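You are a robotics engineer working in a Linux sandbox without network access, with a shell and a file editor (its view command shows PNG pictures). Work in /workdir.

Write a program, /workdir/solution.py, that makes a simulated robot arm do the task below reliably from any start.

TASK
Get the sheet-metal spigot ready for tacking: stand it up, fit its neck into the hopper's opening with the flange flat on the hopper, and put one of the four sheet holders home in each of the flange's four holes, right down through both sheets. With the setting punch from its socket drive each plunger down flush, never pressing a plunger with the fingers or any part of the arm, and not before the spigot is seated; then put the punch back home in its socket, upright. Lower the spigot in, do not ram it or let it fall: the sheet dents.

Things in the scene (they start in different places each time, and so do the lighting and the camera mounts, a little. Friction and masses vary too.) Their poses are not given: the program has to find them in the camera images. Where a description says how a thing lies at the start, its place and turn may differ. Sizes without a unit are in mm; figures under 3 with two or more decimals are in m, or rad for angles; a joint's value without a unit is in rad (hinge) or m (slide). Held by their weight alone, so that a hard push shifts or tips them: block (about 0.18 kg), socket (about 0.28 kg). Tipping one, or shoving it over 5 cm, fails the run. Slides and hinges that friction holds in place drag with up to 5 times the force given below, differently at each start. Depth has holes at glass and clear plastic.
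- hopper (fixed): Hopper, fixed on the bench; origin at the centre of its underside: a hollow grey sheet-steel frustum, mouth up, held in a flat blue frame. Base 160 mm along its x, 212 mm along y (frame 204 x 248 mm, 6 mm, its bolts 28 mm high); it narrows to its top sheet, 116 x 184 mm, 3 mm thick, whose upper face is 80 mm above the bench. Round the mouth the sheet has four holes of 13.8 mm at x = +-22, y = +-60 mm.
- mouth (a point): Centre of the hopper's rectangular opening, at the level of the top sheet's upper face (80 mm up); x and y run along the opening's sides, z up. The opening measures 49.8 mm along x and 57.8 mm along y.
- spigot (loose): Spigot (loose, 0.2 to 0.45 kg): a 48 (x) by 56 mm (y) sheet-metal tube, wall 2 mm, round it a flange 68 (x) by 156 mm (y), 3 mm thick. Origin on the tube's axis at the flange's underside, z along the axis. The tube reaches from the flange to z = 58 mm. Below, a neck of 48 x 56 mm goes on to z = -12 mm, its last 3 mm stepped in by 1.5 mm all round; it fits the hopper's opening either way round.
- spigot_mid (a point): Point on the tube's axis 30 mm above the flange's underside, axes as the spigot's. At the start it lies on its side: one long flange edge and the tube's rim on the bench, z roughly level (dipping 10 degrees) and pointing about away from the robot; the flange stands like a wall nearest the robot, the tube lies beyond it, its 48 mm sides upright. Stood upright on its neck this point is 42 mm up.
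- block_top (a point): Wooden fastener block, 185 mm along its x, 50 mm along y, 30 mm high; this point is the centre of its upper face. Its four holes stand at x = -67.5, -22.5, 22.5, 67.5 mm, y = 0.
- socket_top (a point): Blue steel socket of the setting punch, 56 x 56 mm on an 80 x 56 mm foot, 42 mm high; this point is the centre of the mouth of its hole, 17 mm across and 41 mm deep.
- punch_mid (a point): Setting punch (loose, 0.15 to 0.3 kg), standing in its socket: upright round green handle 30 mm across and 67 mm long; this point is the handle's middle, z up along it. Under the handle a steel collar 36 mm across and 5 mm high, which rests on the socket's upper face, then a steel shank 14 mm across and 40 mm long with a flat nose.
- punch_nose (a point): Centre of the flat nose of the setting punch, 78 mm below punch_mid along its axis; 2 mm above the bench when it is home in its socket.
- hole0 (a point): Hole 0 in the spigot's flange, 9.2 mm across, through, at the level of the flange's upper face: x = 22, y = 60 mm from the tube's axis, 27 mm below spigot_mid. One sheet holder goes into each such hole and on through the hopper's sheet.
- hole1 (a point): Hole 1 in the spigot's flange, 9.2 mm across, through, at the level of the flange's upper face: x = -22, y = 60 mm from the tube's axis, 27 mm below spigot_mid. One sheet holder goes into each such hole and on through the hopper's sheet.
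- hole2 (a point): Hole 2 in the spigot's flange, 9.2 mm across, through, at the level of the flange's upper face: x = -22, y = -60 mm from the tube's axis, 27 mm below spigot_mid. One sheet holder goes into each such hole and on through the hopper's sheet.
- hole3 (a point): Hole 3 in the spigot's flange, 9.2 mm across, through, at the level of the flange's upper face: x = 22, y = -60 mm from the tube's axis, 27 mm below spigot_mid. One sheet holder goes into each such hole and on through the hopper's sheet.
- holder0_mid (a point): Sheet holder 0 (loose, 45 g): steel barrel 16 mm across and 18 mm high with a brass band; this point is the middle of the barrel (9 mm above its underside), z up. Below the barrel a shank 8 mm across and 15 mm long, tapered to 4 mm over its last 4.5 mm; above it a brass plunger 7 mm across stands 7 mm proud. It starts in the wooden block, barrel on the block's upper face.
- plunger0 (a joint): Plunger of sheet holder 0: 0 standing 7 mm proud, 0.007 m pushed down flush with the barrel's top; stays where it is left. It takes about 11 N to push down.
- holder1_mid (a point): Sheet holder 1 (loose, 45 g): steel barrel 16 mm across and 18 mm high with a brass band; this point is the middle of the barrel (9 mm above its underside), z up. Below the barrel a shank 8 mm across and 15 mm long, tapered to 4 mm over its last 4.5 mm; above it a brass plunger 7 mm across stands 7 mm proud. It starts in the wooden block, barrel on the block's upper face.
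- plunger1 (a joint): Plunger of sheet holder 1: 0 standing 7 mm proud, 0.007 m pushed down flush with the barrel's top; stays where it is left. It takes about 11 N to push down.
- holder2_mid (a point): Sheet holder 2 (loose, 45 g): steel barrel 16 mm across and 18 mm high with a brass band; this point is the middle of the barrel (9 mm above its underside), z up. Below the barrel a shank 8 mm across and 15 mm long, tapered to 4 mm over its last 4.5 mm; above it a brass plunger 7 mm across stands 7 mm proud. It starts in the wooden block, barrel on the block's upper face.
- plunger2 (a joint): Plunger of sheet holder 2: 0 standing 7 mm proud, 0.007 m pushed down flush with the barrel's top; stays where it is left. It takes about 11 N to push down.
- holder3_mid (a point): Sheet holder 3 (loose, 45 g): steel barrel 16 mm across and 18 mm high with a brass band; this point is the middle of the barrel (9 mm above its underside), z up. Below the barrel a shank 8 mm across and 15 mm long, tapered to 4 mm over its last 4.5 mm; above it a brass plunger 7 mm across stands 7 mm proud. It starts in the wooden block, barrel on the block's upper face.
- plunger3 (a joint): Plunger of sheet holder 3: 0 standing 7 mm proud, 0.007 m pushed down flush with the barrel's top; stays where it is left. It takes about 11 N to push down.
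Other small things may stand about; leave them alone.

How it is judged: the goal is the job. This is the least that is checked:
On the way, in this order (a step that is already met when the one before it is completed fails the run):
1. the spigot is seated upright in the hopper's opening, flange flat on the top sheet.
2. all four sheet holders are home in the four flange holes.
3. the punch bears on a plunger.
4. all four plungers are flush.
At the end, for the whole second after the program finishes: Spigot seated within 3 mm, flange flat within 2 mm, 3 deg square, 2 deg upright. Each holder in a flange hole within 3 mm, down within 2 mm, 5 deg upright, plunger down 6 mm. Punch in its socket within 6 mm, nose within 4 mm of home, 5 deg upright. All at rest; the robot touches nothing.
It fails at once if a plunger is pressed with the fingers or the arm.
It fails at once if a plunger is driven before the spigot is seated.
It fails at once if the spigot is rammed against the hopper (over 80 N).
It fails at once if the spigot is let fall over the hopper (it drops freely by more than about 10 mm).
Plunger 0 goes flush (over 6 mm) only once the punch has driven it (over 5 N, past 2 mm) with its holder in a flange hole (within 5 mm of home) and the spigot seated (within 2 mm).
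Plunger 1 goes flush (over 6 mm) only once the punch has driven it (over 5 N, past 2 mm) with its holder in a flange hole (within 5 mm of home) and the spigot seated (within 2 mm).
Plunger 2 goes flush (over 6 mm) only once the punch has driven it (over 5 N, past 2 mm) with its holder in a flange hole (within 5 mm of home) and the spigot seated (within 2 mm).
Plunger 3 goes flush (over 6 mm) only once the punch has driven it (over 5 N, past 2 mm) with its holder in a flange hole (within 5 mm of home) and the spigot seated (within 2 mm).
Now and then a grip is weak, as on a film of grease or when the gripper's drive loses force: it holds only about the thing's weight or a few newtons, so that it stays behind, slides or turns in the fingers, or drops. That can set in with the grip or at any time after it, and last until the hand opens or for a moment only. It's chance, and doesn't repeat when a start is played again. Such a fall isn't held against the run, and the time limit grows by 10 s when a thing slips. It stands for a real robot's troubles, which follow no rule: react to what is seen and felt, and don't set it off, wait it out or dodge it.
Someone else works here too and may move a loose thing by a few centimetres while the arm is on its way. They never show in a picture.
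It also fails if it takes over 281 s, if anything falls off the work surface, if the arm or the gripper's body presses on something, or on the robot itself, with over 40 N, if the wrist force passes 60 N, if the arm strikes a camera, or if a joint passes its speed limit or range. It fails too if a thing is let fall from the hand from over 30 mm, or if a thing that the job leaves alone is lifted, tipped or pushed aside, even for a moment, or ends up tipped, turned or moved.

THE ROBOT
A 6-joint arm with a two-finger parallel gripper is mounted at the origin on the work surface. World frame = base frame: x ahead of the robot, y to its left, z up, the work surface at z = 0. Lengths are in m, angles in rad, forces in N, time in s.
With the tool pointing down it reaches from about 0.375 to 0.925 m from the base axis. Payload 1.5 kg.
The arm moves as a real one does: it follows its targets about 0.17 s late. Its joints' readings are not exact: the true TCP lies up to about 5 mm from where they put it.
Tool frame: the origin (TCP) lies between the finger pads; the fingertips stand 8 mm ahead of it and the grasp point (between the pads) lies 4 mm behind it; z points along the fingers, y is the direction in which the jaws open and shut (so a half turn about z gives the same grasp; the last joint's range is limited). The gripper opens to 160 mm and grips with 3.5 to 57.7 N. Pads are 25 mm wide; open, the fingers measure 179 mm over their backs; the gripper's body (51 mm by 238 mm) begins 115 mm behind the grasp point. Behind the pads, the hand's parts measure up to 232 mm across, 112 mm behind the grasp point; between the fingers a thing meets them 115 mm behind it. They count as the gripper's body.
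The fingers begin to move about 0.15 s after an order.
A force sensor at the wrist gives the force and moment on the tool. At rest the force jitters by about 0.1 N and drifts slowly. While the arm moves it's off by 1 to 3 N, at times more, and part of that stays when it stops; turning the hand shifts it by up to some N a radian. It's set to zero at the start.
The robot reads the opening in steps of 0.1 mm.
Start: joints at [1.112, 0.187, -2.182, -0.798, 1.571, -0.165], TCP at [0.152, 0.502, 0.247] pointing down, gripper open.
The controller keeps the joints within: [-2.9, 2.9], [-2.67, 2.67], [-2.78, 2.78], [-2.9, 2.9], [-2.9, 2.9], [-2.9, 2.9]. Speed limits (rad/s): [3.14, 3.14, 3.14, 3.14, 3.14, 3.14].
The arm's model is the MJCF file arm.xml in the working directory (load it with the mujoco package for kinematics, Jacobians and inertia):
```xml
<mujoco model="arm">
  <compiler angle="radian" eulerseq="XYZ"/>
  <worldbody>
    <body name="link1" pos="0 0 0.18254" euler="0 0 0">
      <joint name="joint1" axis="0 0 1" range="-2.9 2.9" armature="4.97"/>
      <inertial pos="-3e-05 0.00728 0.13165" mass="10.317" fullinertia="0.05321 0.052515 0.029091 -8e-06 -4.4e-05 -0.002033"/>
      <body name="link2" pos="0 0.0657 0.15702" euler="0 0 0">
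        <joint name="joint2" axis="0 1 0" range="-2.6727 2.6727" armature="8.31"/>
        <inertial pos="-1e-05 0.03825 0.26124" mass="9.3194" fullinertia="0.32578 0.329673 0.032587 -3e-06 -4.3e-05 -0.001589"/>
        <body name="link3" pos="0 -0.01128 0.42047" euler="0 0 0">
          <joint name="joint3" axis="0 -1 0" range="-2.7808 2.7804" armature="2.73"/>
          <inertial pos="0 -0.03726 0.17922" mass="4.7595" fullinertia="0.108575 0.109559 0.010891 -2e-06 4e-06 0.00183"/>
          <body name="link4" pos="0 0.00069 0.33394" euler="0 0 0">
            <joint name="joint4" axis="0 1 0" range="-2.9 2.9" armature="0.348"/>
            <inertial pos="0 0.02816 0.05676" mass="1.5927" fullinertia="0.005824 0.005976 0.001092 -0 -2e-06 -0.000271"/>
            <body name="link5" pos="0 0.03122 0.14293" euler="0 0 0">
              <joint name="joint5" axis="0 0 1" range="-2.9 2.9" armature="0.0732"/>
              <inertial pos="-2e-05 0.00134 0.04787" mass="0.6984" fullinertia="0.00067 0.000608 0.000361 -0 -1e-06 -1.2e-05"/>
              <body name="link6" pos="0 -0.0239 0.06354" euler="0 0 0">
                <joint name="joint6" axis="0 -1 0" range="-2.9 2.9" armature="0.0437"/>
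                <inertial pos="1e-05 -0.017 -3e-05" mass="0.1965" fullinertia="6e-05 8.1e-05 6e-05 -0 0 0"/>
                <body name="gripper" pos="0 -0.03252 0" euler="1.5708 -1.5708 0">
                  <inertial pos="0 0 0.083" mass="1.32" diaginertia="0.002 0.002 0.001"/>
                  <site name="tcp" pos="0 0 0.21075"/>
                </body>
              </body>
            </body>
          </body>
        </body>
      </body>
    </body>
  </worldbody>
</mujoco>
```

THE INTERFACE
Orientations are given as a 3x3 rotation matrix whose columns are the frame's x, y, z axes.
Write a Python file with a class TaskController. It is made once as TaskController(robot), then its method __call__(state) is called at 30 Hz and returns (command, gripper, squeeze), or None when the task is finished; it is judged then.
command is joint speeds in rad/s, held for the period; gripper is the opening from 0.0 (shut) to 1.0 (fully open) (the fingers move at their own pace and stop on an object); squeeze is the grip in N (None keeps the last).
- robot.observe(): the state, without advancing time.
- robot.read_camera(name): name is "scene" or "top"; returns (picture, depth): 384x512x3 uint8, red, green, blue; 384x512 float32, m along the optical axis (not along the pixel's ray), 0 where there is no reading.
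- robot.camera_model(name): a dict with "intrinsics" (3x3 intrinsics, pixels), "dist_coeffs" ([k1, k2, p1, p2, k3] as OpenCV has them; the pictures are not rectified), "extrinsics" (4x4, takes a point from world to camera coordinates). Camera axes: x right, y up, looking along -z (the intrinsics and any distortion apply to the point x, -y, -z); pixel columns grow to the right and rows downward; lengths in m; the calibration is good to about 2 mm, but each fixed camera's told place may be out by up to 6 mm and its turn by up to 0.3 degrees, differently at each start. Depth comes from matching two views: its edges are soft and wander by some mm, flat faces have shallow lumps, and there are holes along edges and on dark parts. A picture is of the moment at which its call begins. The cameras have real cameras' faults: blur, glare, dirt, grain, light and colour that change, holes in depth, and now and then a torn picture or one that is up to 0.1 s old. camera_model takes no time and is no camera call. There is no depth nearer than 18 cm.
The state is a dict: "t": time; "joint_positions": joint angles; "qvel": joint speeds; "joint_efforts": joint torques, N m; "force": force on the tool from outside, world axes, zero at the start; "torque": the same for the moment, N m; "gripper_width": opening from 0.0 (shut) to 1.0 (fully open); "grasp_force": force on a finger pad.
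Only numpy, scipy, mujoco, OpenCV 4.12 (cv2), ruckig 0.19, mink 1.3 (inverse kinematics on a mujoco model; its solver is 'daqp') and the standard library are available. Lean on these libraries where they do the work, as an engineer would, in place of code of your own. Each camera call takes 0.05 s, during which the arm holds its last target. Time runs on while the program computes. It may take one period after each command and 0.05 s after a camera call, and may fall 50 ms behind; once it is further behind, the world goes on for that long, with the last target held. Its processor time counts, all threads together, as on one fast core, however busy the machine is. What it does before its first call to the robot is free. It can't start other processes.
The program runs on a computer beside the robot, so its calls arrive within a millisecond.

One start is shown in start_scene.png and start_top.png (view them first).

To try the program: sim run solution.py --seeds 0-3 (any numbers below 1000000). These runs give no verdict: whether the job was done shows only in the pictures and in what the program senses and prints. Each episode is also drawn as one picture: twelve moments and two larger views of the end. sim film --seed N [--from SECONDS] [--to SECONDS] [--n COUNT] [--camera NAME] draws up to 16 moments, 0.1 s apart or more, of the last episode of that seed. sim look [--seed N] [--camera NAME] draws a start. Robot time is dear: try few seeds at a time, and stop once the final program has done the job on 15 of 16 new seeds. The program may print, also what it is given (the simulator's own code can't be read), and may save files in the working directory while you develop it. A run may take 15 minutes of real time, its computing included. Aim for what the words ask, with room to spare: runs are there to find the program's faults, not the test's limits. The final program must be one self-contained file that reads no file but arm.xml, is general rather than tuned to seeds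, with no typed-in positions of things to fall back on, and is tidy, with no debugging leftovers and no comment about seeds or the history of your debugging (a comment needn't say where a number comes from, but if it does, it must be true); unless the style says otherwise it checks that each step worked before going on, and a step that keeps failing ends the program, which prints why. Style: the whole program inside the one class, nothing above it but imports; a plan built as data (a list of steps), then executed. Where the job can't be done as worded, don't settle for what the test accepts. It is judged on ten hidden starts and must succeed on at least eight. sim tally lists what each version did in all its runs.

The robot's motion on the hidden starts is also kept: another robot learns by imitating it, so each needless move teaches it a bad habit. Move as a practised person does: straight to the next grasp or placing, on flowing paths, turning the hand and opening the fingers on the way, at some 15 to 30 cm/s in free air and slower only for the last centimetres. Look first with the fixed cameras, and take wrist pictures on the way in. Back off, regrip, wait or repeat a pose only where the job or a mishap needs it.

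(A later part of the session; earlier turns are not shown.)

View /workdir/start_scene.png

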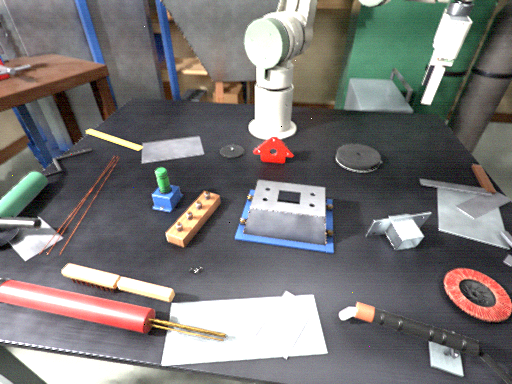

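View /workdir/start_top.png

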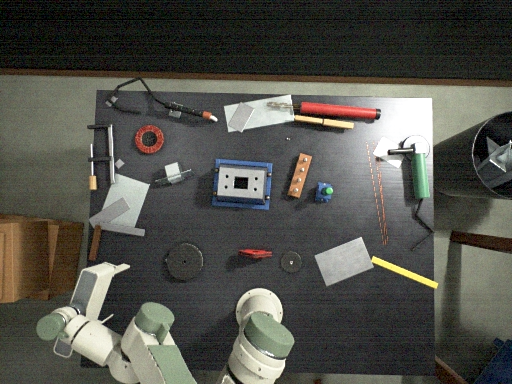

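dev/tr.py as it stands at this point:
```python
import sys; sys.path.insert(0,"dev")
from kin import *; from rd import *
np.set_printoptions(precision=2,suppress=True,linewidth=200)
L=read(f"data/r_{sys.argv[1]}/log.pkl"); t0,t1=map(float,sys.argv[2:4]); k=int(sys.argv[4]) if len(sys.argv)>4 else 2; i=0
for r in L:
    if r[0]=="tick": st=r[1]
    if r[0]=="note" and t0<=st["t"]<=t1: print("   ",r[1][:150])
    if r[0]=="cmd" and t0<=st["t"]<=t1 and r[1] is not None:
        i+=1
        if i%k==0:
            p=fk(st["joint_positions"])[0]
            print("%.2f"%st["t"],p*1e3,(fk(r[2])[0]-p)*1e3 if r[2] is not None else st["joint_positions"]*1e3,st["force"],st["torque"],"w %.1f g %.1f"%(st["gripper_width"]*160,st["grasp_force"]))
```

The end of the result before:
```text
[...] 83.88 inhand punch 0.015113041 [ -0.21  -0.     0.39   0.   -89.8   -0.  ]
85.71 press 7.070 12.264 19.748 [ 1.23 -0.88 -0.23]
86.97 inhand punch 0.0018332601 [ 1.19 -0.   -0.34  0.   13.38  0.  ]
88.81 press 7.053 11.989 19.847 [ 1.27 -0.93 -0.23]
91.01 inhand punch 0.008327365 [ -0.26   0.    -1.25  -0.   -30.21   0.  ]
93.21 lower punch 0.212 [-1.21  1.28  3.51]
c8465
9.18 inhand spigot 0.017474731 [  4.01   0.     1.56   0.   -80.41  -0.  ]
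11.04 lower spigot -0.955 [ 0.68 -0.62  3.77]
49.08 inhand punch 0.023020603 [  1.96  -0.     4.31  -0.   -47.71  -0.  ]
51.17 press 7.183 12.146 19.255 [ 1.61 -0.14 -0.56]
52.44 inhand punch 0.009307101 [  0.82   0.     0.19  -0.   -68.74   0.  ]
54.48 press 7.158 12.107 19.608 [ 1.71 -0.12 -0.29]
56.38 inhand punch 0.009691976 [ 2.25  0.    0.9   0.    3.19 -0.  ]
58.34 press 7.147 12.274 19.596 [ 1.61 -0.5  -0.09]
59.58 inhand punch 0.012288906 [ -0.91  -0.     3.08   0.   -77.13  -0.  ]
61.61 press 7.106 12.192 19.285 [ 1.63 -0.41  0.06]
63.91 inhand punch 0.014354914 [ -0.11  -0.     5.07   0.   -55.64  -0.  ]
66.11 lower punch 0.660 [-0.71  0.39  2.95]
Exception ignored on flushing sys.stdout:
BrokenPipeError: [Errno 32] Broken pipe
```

```bash
cd /workdir && cat > dev/cop.py <<'E'
exec(open("dev/ds.py").read())
for rid in sys.argv[1:]:
    f=Fake(rid); c=C(f); hist=[]; print(rid)
    for r in f.L:
        if r[0]=="tick": hist.append(r[1])
        if r[0]=="dump" and r[1]=="fit":
            for k,v in copy.deepcopy(r[5]).items(): setattr(c,k,v)
            i0=len(hist)+12
        if r[0]=="note" and r[1].split()[1] in("lower","felt") and r[1].split()[2] in ("spigot","punch"):
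            name=r[1].split()[2]
            if r[1].split()[1]=="felt":
                if c.held and len(hist)-last<3: print("     ",r[1])
                continue
            last=len(hist)
            W=np.array([np.r_[h["force"],h["torque"]] for h in hist])
            w=W[-2:].mean(0)-W[i0-5:i0].mean(0); c.q=np.array(hist[-1]["joint_positions"])
            hand=c.pose("gripper"); S=c.pose(name); p=S[:3,3]-S[:3,2]*(0.009 if name=="spigot" else 0.0785)
            out=[]
            for back in (0,0.21075):
                o=hand[:3,3]-back*hand[:3,2]; m=w[3:]+np.cross(o-p,w[:3])
                out.append(np.array([-m[1],m[0]])/w[2]*1e3)
            print("  ",r[1][:30],w,"cop",*out,"tilt %.0f"%np.degrees(np.arccos(-hand[2,2])),"y",hand[:2,1])
E
python dev/cop.py 2705b 81465 2012e c1aad 357ca 3f921
```

```bash
cd /workdir && python dev/tr.py 2705b 8.5 10.1 2; python dev/tr.py 2705b 37.2 38.9 2;  python dev/tr.py 81465 15.9 17.7 2
```

```text
2705b
   9.79 lower spigot 6.343 [0.5   [ 0.53  0.58  8.17  0.3   1.71 -0.08] cop [-210.78   33.92] [-33.05 -25.78] tilt 65 y [-0.28 -0.96]
   23.51 lower spigot 6.993 [-1.1 [-1.02  0.88 12.05  0.35  1.55 -0.05] cop [-125.2    26.17] [-39.77  -7.9 ] tilt 20 y [-0.28 -0.96]
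   38.60 lower spigot 1.422 [-6.8 [-6.86  4.07 12.36  0.24  1.65  0.16] cop [-114.14    7.65] [  3.93 -61.51] tilt 0 y [-0.28 -0.96]
      38.60 felt spigot [-0.19  0.09  1.43]
   93.21 lower punch 0.212 [-1.21 [-1.21  1.28  3.51  0.26  0.32 -0.01] cop [-70.79  54.85] [ -0.75 -20.71] tilt 1 y [-0.28 -0.96]
      93.21 felt punch [-0.12  0.17  0.22]
81465
   9.71 lower spigot -0.753 [-0.7 [-0.73 -0.2   3.07 -0.61 -0.23 -0.13] cop [  83.57 -195.82] [  5.   -17.71] tilt 70 y [-0.88 -0.48]
   16.57 lower spigot 8.645 [-6.3 [-6.46  1.77 14.66 -0.03  1.84  0.  ] cop [-110.49   -6.35] [-18.74 -31.94] tilt 0 y [-0.16 -0.99]
   17.50 lower spigot 8.560 [-12. [-12.29   2.42  19.02   0.06   3.43  -0.03] cop [-157.76   -1.45] [-22.13 -28.38] tilt 0 y [-0.16 -0.99]
   18.40 lower spigot 8.707 [-0.7 [-0.86  0.74  5.9  -0.01  0.27 -0.01] cop [-40.83  -6.61] [-11.22 -33.39] tilt 0 y [-0.16 -0.99]
   19.93 lower spigot -0.041 [-0. [-0.31  0.34  3.32  0.18  0.06  0.03] cop [-14.86  51.14] [ 4.33 29.22] tilt 0 y [-0.16 -0.99]
      19.93 felt spigot [-0.03  1.29 -0.03]
   72.08 lower punch 39.273 [-1.1 [-1.05  0.59  5.98  0.2   0.22 -0.  ] cop [-26.43  28.13] [6.17 8.57] tilt 1 y [-0.16 -0.99]
   72.97 lower punch 39.707 [-0.9 [-0.89  0.44  7.89  0.25  0.26 -0.  ] cop [-27.17  28.2 ] [-7.83 17.49] tilt 1 y [-0.16 -0.99]
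   75.14 lower punch 0.238 [-0.53 [-0.43  0.36  3.09  0.11  0.13 -0.01] cop [-33.7  29.2] [-8.16  5.67] tilt 1 y [-0.16 -0.99]
      75.14 felt punch [-2.28  0.47  0.24]
2012e
   11.86 lower spigot -0.019 [-0. [-0.48 -0.57  3.15 -0.57 -0.16 -0.09] cop [  55.23 -173.31] [-17.03   6.01] tilt 60 y [-0.88 -0.48]
   18.67 lower spigot 9.301 [-4.3 [-4.3   0.73 13.64 -0.09  1.27 -0.01] cop [-82.86  -8.73] [-18.27 -19.86] tilt 0 y [ 0.17 -0.98]
   19.60 lower spigot 9.224 [-10. [-10.87   1.42  18.03  -0.04   2.85   0.02] cop [-137.78   -4.63] [-12.03 -21.  ] tilt 0 y [ 0.17 -0.98]
   20.57 lower spigot 9.411 [ 0.0 [ 0.04 -0.26  5.25 -0.1  -0.02  0.  ] cop [  3.33 -17.34] [-0.05 -6.88] tilt 0 y [ 0.17 -0.98]
   22.33 lower spigot 0.819 [-1.0 [-1.03 -1.13  3.32  0.14  0.32  0.02] cop [-85.99  55.05] [-21.38 126.48] tilt 0 y [ 0.17 -0.98]
      22.33 felt spigot [-0.39  1.28  0.82]
   80.50 lower punch 0.304 [-0.52 [-0.62  0.72  3.59  0.13  0.2  -0.01] cop [-46.98  26.56] [-12.66 -15.99] tilt 1 y [ 0.17 -0.98]
      80.50 felt punch [-0.19  0.13  0.31]
c1aad
   11.88 lower spigot -0.452 [-0. [-0.47 -0.67  3.37 -0.59 -0.39 -0.11] cop [ 119.05 -165.93] [22.45  9.32] tilt 65 y [-0.82 -0.57]
   18.79 lower spigot 8.522 [-7.4 [-7.5   1.03 13.66 -0.13  1.98 -0.02] cop [-126.57  -12.44] [-12.46 -28.46] tilt 0 y [ 0.16 -0.99]
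   19.76 lower spigot 8.650 [-12. [-12.31  -0.34  19.53   0.1    3.1    0.  ] cop [-137.13    5.59] [-5.91  8.91] tilt 0 y [ 0.16 -0.99]
   21.29 lower spigot -0.123 [1.  [ 0.94  0.09  3.3   0.26 -0.17 -0.  ] cop [41.55 77.57] [-19.6   70.94] tilt 0 y [ 0.16 -0.99]
      21.29 felt spigot [-1.43 -0.21 -0.12]
   81.72 lower punch 0.603 [-1.24 [-1.24  0.24  2.89  0.14  0.28 -0.  ] cop [-72.62  42.79] [17.6  25.05] tilt 0 y [ 0.16 -0.99]
      81.72 felt punch [-0.18  0.08  0.6 ]
357ca
   11.48 lower spigot 1.380 [-1.1 [-1.06  0.09  5.91 -1.   -0.38 -0.12] cop [  69.54 -169.89] [ -7.14 -29.26] tilt 55 y [-0.82 -0.57]
   18.07 lower spigot 8.546 [-2.1 [-2.15  0.49 11.59 -0.2   0.64 -0.06] cop [-49.26 -18.46] [-13.56 -27.32] tilt 1 y [ 0.05 -1.  ]
   18.94 lower spigot 8.594 [-1.0 [-1.09  0.66  8.64 -0.14  0.43 -0.04] cop [-46.33 -18.98] [-22.69 -35.03] tilt 1 y [ 0.05 -1.  ]
   19.88 lower spigot 8.651 [0.61 [ 0.59  0.98  7.52 -0.02 -0.05 -0.01] cop [ 3.62 -6.64] [-16.06 -34.42] tilt 1 y [ 0.05 -1.  ]
   21.68 lower spigot -0.152 [ 0. [ 0.02 -0.64  5.69  0.16  0.09  0.02] cop [-16.49  31.85] [-19.74  55.31] tilt 1 y [ 0.05 -1.  ]
      21.68 felt spigot [ 0.11  1.29 -0.15 -0.03  0.    0.01]
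   75.80 lower punch 0.124 [-0.9  [-0.9   0.53  3.51  0.1   0.19 -0.02] cop [-40.61  20.91] [ 10.05 -10.89] tilt 1 y [ 0.05 -1.  ]
      75.80 felt punch [-0.15  0.16  0.13 -0.    0.   -0.  ]
3f921
   10.10 lower spigot -0.665 [-1. [-1.51 -0.16  2.98  0.14 -0.08  0.  ] cop [43.79 49.13] [-10.09  66.87] tilt 40 y [-0.07 -1.  ]
      10.10 felt spigot [-0.06  0.01 -0.67 -0.    0.    0.  ]
   66.38 lower punch 39.366 [-0.9 [-0.9   0.74  5.93  0.17  0.26  0.01] cop [-34.65  21.92] [-7.02 -3.72] tilt 1 y [-0.07 -1.  ]
   67.28 lower punch 39.654 [-0.9 [-0.87  0.78  6.96  0.2   0.28  0.02] cop [-32.24  22.45] [-9.88 -0.57] tilt 1 y [-0.07 -1.  ]
   69.48 lower punch 0.040 [-0.48 [-0.39  0.57  3.43  0.11  0.19  0.  ] cop [-49.03  22.96] [-29.14 -11.55] tilt 1 y [-0.07 -1.  ]
      69.48 felt punch [-2.28  0.6   0.05  0.01 -0.   -0.  ]
```

```text
    8.56 inhand spigot 0.01657893 [ 3.    0.    3.58 -0.   43.6  -0.  ]
8.59 [444.   -91.95 131.79] [-0.3  -0.1  -3.15] [ 2.58  0.86 -3.67] [-0.51 -1.67  0.01] w 56.0 g 49.4
    8.62 aim [-0.13  0.57 -0.  ]
8.66 [444.08 -92.1  131.06] [-0.4   0.09 -3.88] [ 3.13  0.97 -2.97] [-0.5  -1.67  0.01] w 56.0 g 49.4
8.72 [444.29 -92.24 129.98] [-0.64  0.42 -4.28] [ 2.88  0.85 -3.16] [-0.52 -1.67  0.01] w 56.0 g 49.4
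8.79 [444.18 -92.24 128.61] [-0.58  0.64 -4.37] [ 3.    0.61 -2.99] [-0.49 -1.67  0.01] w 56.0 g 49.4
8.86 [443.91 -92.17 127.08] [-0.34  0.68 -4.31] [ 3.29  0.45 -2.88] [-0.51 -1.67  0.01] w 56.0 g 49.4
8.93 [443.71 -92.07 125.54] [-0.14  0.58 -3.7 ] [ 3.05  0.45 -2.9 ] [-0.5  -1.67  0.01] w 56.0 g 49.4
8.99 [443.65 -91.91 124.06] [-0.09  0.42 -3.15] [ 3.17  0.48 -3.29] [-0.5  -1.7   0.01] w 56.0 g 49.4
9.06 [443.58 -91.81 122.84] [-0.02  0.32 -2.87] [ 2.96  0.62 -3.23] [-0.5  -1.7   0.01] w 56.0 g 49.4
9.12 [443.61 -91.79 121.8 ] [-0.05  0.3  -2.76] [ 2.81  0.17 -3.27] [-0.51 -1.68 -0.01] w 56.0 g 49.4
9.19 [443.71 -91.79 120.87] [-0.14  0.3  -2.76] [ 3.23  0.39 -2.93] [-0.51 -1.68 -0.  ] w 56.0 g 49.4
9.26 [443.73 -91.76 119.96] [-0.16  0.27 -2.78] [ 3.15  0.81 -3.3 ] [-0.5  -1.68 -0.01] w 56.0 g 49.4
9.32 [443.75 -91.76 119.02] [-0.19  0.27 -2.78] [ 3.1   1.03 -3.1 ] [-0.51 -1.67 -0.01] w 56.0 g 49.4
9.39 [443.73 -91.75 118.08] [-0.16  0.26 -2.77] [ 3.01  1.01 -3.41] [-0.51 -1.67  0.  ] w 56.0 g 49.4
9.46 [443.71 -91.74 117.12] [-0.14  0.26 -2.74] [ 3.05  0.83 -3.15] [-0.51 -1.68  0.01] w 56.0 g 49.4
9.53 [443.7  -91.71 116.18] [-0.13  0.23 -3.02] [ 3.02  0.6  -3.74] [-0.51 -1.68  0.01] w 56.0 g 49.4
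9.59 [443.69 -91.72 115.23] [-0.13  0.23 -3.13] [ 2.9   0.75 -3.2 ] [-0.5  -1.66  0.  ] w 56.0 g 49.4
9.66 [443.75 -91.74 114.21] [-0.18  0.25 -2.94] [ 3.54  0.68 -3.26] [-0.5  -1.68  0.01] w 56.0 g 49.4
9.72 [443.55 -91.68 113.31] [ 0.01  0.19 -0.23] [3.97 1.06 2.74] [-0.29 -0.45 -0.05] w 56.0 g 49.5
    9.79 lower spigot 6.343 [0.5  0.51 8.13]
9.79 [443.48 -91.69 113.25] [ 0.08  0.2  -0.18] [3.8  1.04 6.33] [-0.16  0.25 -0.08] w 56.0 g 49.5
9.86 [443.49 -91.68 113.25] [ 0.07  0.2  -0.18] [3.27 1.44 5.61] [-0.19  0.12 -0.07] w 56.0 g 49.5
9.93 [443.49 -91.71 113.22] [ 0.07  0.22 -0.14] [3.53 1.15 6.36] [-0.16  0.26 -0.09] w 56.0 g 49.5
9.99 [443.7  -91.52 112.76] [-0.13  0.04  0.36] [ 3.41  1.44 -1.01] [-0.33 -1.23 -0.1 ] w 60.5 g 0.3
10.06 [443.12 -91.41 112.65] [ 0.45 -0.08  1.67] [ 2.38  1.54 -0.84] [-0.32 -1.14 -0.05] w 67.6 g 0.0
37.23 [444.77 -91.53 125.99] [ 1.17 -0.14 -3.06] [-2.21  2.4  -2.93] [-0.02  0.05  0.03] w 55.9 g 49.8
37.30 [445.55 -91.92 124.96] [ 0.39  0.25 -2.96] [-1.67  2.25 -2.47] [-0.06 -0.02  0.02] w 55.9 g 49.8
37.37 [445.85 -92.04 123.83] [ 0.09  0.38 -2.77] [-1.65  2.17 -2.38] [-0.06 -0.01  0.03] w 55.9 g 49.8
37.43 [445.93 -92.14 122.78] [ 0.01  0.47 -2.64] [-1.8   2.56 -2.44] [-0.05  0.03  0.03] w 55.9 g 49.8
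37.50 [446.29 -92.28 122.  ] [-0.35  0.61 -2.8 ] [-1.86  2.18 -2.88] [-0.04 -0.02  0.03] w 55.9 g 49.8
37.57 [446.63 -92.45 121.25] [-0.69  0.78 -2.99] [-2.1   2.33 -2.45] [-0.05 -0.02  0.02] w 55.9 g 49.8
37.63 [446.79 -92.54 120.4 ] [-0.85  0.87 -3.07] [-1.5   2.24 -2.53] [-0.06 -0.    0.04] w 55.9 g 49.8
37.70 [446.63 -92.46 119.36] [-0.68  0.79 -2.96] [-1.98  2.3  -3.21] [-0.04  0.02  0.03] w 55.9 g 49.8
37.77 [446.4  -92.25 118.28] [-0.46  0.58 -2.82] [-2.04  2.08 -2.93] [-0.03  0.    0.02] w 55.9 g 49.8
37.83 [446.34 -92.17 117.35] [-0.4   0.5  -2.95] [-3.6   2.74 -0.59] [0.05 0.21 0.05] w 55.9 g 49.8
37.90 [446.14 -91.99 116.28] [-0.2   0.32 -3.1 ] [-2.36  2.47 -2.43] [-0.04  0.04  0.01] w 55.9 g 49.8
37.97 [446.2  -92.04 115.32] [-0.26  0.37 -3.11] [-2.69  2.13 -2.25] [-0.02  0.15  0.04] w 55.9 g 49.8
38.03 [446.17 -91.94 114.16] [-0.23  0.28 -2.7 ] [-2.53  2.33 -2.45] [-0.01  0.07  0.05] w 55.9 g 49.8
38.10 [446.15 -91.97 113.1 ] [-0.21  0.3  -2.37] [-2.36  2.32 -2.83] [-0.02  0.07  0.05] w 55.9 g 49.8
38.17 [446.14 -91.93 112.16] [-0.2   0.26 -2.17] [-2.16  2.32 -3.  ] [-0.03  0.05  0.03] w 55.9 g 49.8
38.23 [446.13 -91.92 111.36] [-0.18  0.25 -2.1 ] [-2.66  2.62 -2.86] [-0.02  0.08  0.05] w 55.9 g 49.8
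38.30 [446.12 -91.9  110.62] [-0.18  0.23 -2.1 ] [-2.27  2.27 -2.88] [-0.02  0.1   0.04] w 55.9 g 49.8
38.37 [446.11 -91.93 109.9 ] [-0.16  0.26 -2.11] [-2.13  2.39 -2.74] [0.   0.11 0.03] w 55.9 g 49.8
38.43 [446.11 -91.9  109.17] [-0.17  0.23 -2.11] [-2.98  2.82 -1.81] [0.02 0.23 0.05] w 55.9 g 49.8
38.50 [446.12 -92.13 108.89] [-0.22  0.48 -0.12] [-7.93  5.99  7.34] [0.24 1.49 0.14] w 55.9 g 49.7
38.57 [446.06 -92.17 108.73] [-0.27  0.58  0.11] [-9.3   6.55 10.56] [0.21 1.73 0.18] w 55.9 g 49.7
    38.60 lower spigot 1.422 [-6.88  4.11 12.37]
    38.60 felt spigot [-0.19  0.09  1.43]
38.63 [446.08 -92.19 108.77] [-0.28  0.59  0.07] [-7.72  5.62  8.09] [0.1  1.45 0.2 ] w 55.9 g 49.7
38.70 [446.08 -92.2  108.83] [-0.28  0.6   0.01] [-6.09  4.21  4.11] [-0.03  1.    0.21] w 55.9 g 49.7
38.77 [446.13 -92.08 108.88] [-0.34  0.49 -0.04] [-3.4   1.12 -0.09] [-0.18  0.15 -0.  ] w 56.6 g 0.0
    38.80 hop 3 0.015 0.054 0.000 [0.   0.61 0.25 0.56 0.37 1.39 1.03 0.83]
15.93 [601.4   14.81 123.49] [ 0.16  0.42 -2.53] [-1.13 -3.29 -2.31] [-0.11  0.06 -0.04] w 55.8 g 50.0
16.00 [601.61  14.81 122.67] [-0.05  0.42 -2.64] [-1.28 -3.09 -2.14] [-0.11  0.06 -0.02] w 55.8 g 50.0
16.07 [601.85  14.77 121.91] [-0.29  0.46 -2.82] [-1.27 -3.52 -2.25] [-0.11  0.04 -0.03] w 55.8 g 50.0
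16.13 [602.09  14.78 121.16] [-0.54  0.45 -3.  ] [-0.99 -3.31 -2.64] [-0.1   0.05 -0.03] w 55.8 g 50.0
16.20 [602.27  14.76 120.31] [-0.71  0.47 -3.09] [-0.84 -3.44 -2.56] [-0.12  0.05 -0.04] w 55.8 g 50.0
16.27 [602.5   14.71 119.52] [-0.94  0.52 -3.23] [-0.87 -3.1  -2.84] [-0.1   0.05 -0.03] w 55.8 g 50.0
16.33 [602.4   14.72 118.52] [-0.85  0.51 -3.17] [-1.18 -3.52 -2.71] [-0.13  0.04 -0.05] w 55.8 g 50.0
16.40 [602.18  14.76 117.43] [-0.62  0.47 -3.25] [-1.15 -3.65 -2.32] [-0.12  0.05 -0.04] w 55.8 g 50.0
16.47 [602.9   14.63 117.27] [-1.36  0.6  -0.22] [-1.49 -3.24  2.34] [-0.16  0.26 -0.04] w 55.8 g 50.0
16.53 [603.25  14.56 117.11] [-1.75  0.67 -0.02] [-7.82 -1.81 12.87] [-0.09  1.97 -0.04] w 55.8 g 50.0
    16.57 lower spigot 8.645 [-6.35  1.69 14.44]
16.60 [603.21  14.57 117.17] [-1.7   0.67  0.33] [-5.29 -2.31  8.3 ] [-0.13  1.3  -0.  ] w 55.8 g 50.0
16.67 [603.12  14.52 117.29] [-1.61  0.71  1.38] [-0.24 -3.53  0.67] [-0.22 -0.11 -0.02] w 55.8 g 50.0
16.73 [602.5   14.62 117.29] [-0.97  0.61  1.8 ] [-0.4  -3.49 -0.35] [-0.19 -0.05 -0.02] w 55.8 g 50.0
16.80 [601.64  14.86 117.34] [0.28 0.31 1.75] [-0.56 -3.37 -1.89] [-0.13  0.02 -0.02] w 55.8 g 50.0
16.87 [601.09  14.96 117.62] [1.43 0.1  1.46] [-0.98 -3.68 -2.8 ] [-0.09  0.06 -0.03] w 55.8 g 50.0
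16.93 [601.23  14.95 118.12] [1.55 0.07 0.96] [-0.82 -3.46 -2.29] [-0.12  0.03 -0.02] w 55.8 g 50.0
17.00 [601.28  14.99 118.11] [1.51 0.04 0.98] [-1.   -3.65 -2.53] [-0.1   0.06 -0.02] w 55.8 g 50.0
17.07 [601.73  14.86 118.35] [1.06 0.16 0.2 ] [-1.09 -3.43 -2.85] [-0.1   0.07 -0.02] w 55.8 g 50.0
17.13 [602.49  14.8  118.89] [ 0.29  0.22 -1.27] [-0.77 -3.29 -2.25] [-0.12  0.03 -0.03] w 55.8 g 50.0
17.20 [602.68  14.79 118.97] [ 0.11  0.23 -2.28] [-0.87 -3.41 -2.38] [-0.11  0.04 -0.03] w 55.8 g 50.0
17.27 [602.74  14.78 118.62] [ 0.04  0.24 -2.87] [-0.76 -3.48 -2.4 ] [-0.12  0.04 -0.03] w 55.8 g 50.0
17.33 [602.82  14.75 117.77] [-0.04  0.27 -3.23] [-1.14 -3.4  -2.57] [-0.11  0.06 -0.03] w 55.8 g 50.0
17.40 [603.32  14.62 117.23] [-0.55  0.4  -0.22] [-5.59 -2.74  5.53] [-0.08  1.34  0.03] w 55.8 g 50.0
17.47 [603.47  14.63 117.04] [-0.82  0.4   0.04] [-14.06  -1.16  17.85] [ 0.02  3.71 -0.08] w 55.8 g 50.0
    17.50 lower spigot 8.560 [-12.18   2.34  18.8 ]
17.53 [603.46  14.65 117.07] [-0.8   0.38  0.43] [-11.38  -1.53  13.05] [-0.07  2.96 -0.04] w 55.8 g 50.0
17.60 [603.36  14.66 117.16] [-0.71  0.37  1.51] [-6.86 -2.61  6.23] [-0.18  1.73  0.  ] w 55.8 g 50.0
17.67 [603.27  14.65 117.25] [-0.66  0.38  1.84] [-2.42 -3.35  0.36] [-0.2   0.47 -0.01] w 55.8 g 50.0
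```

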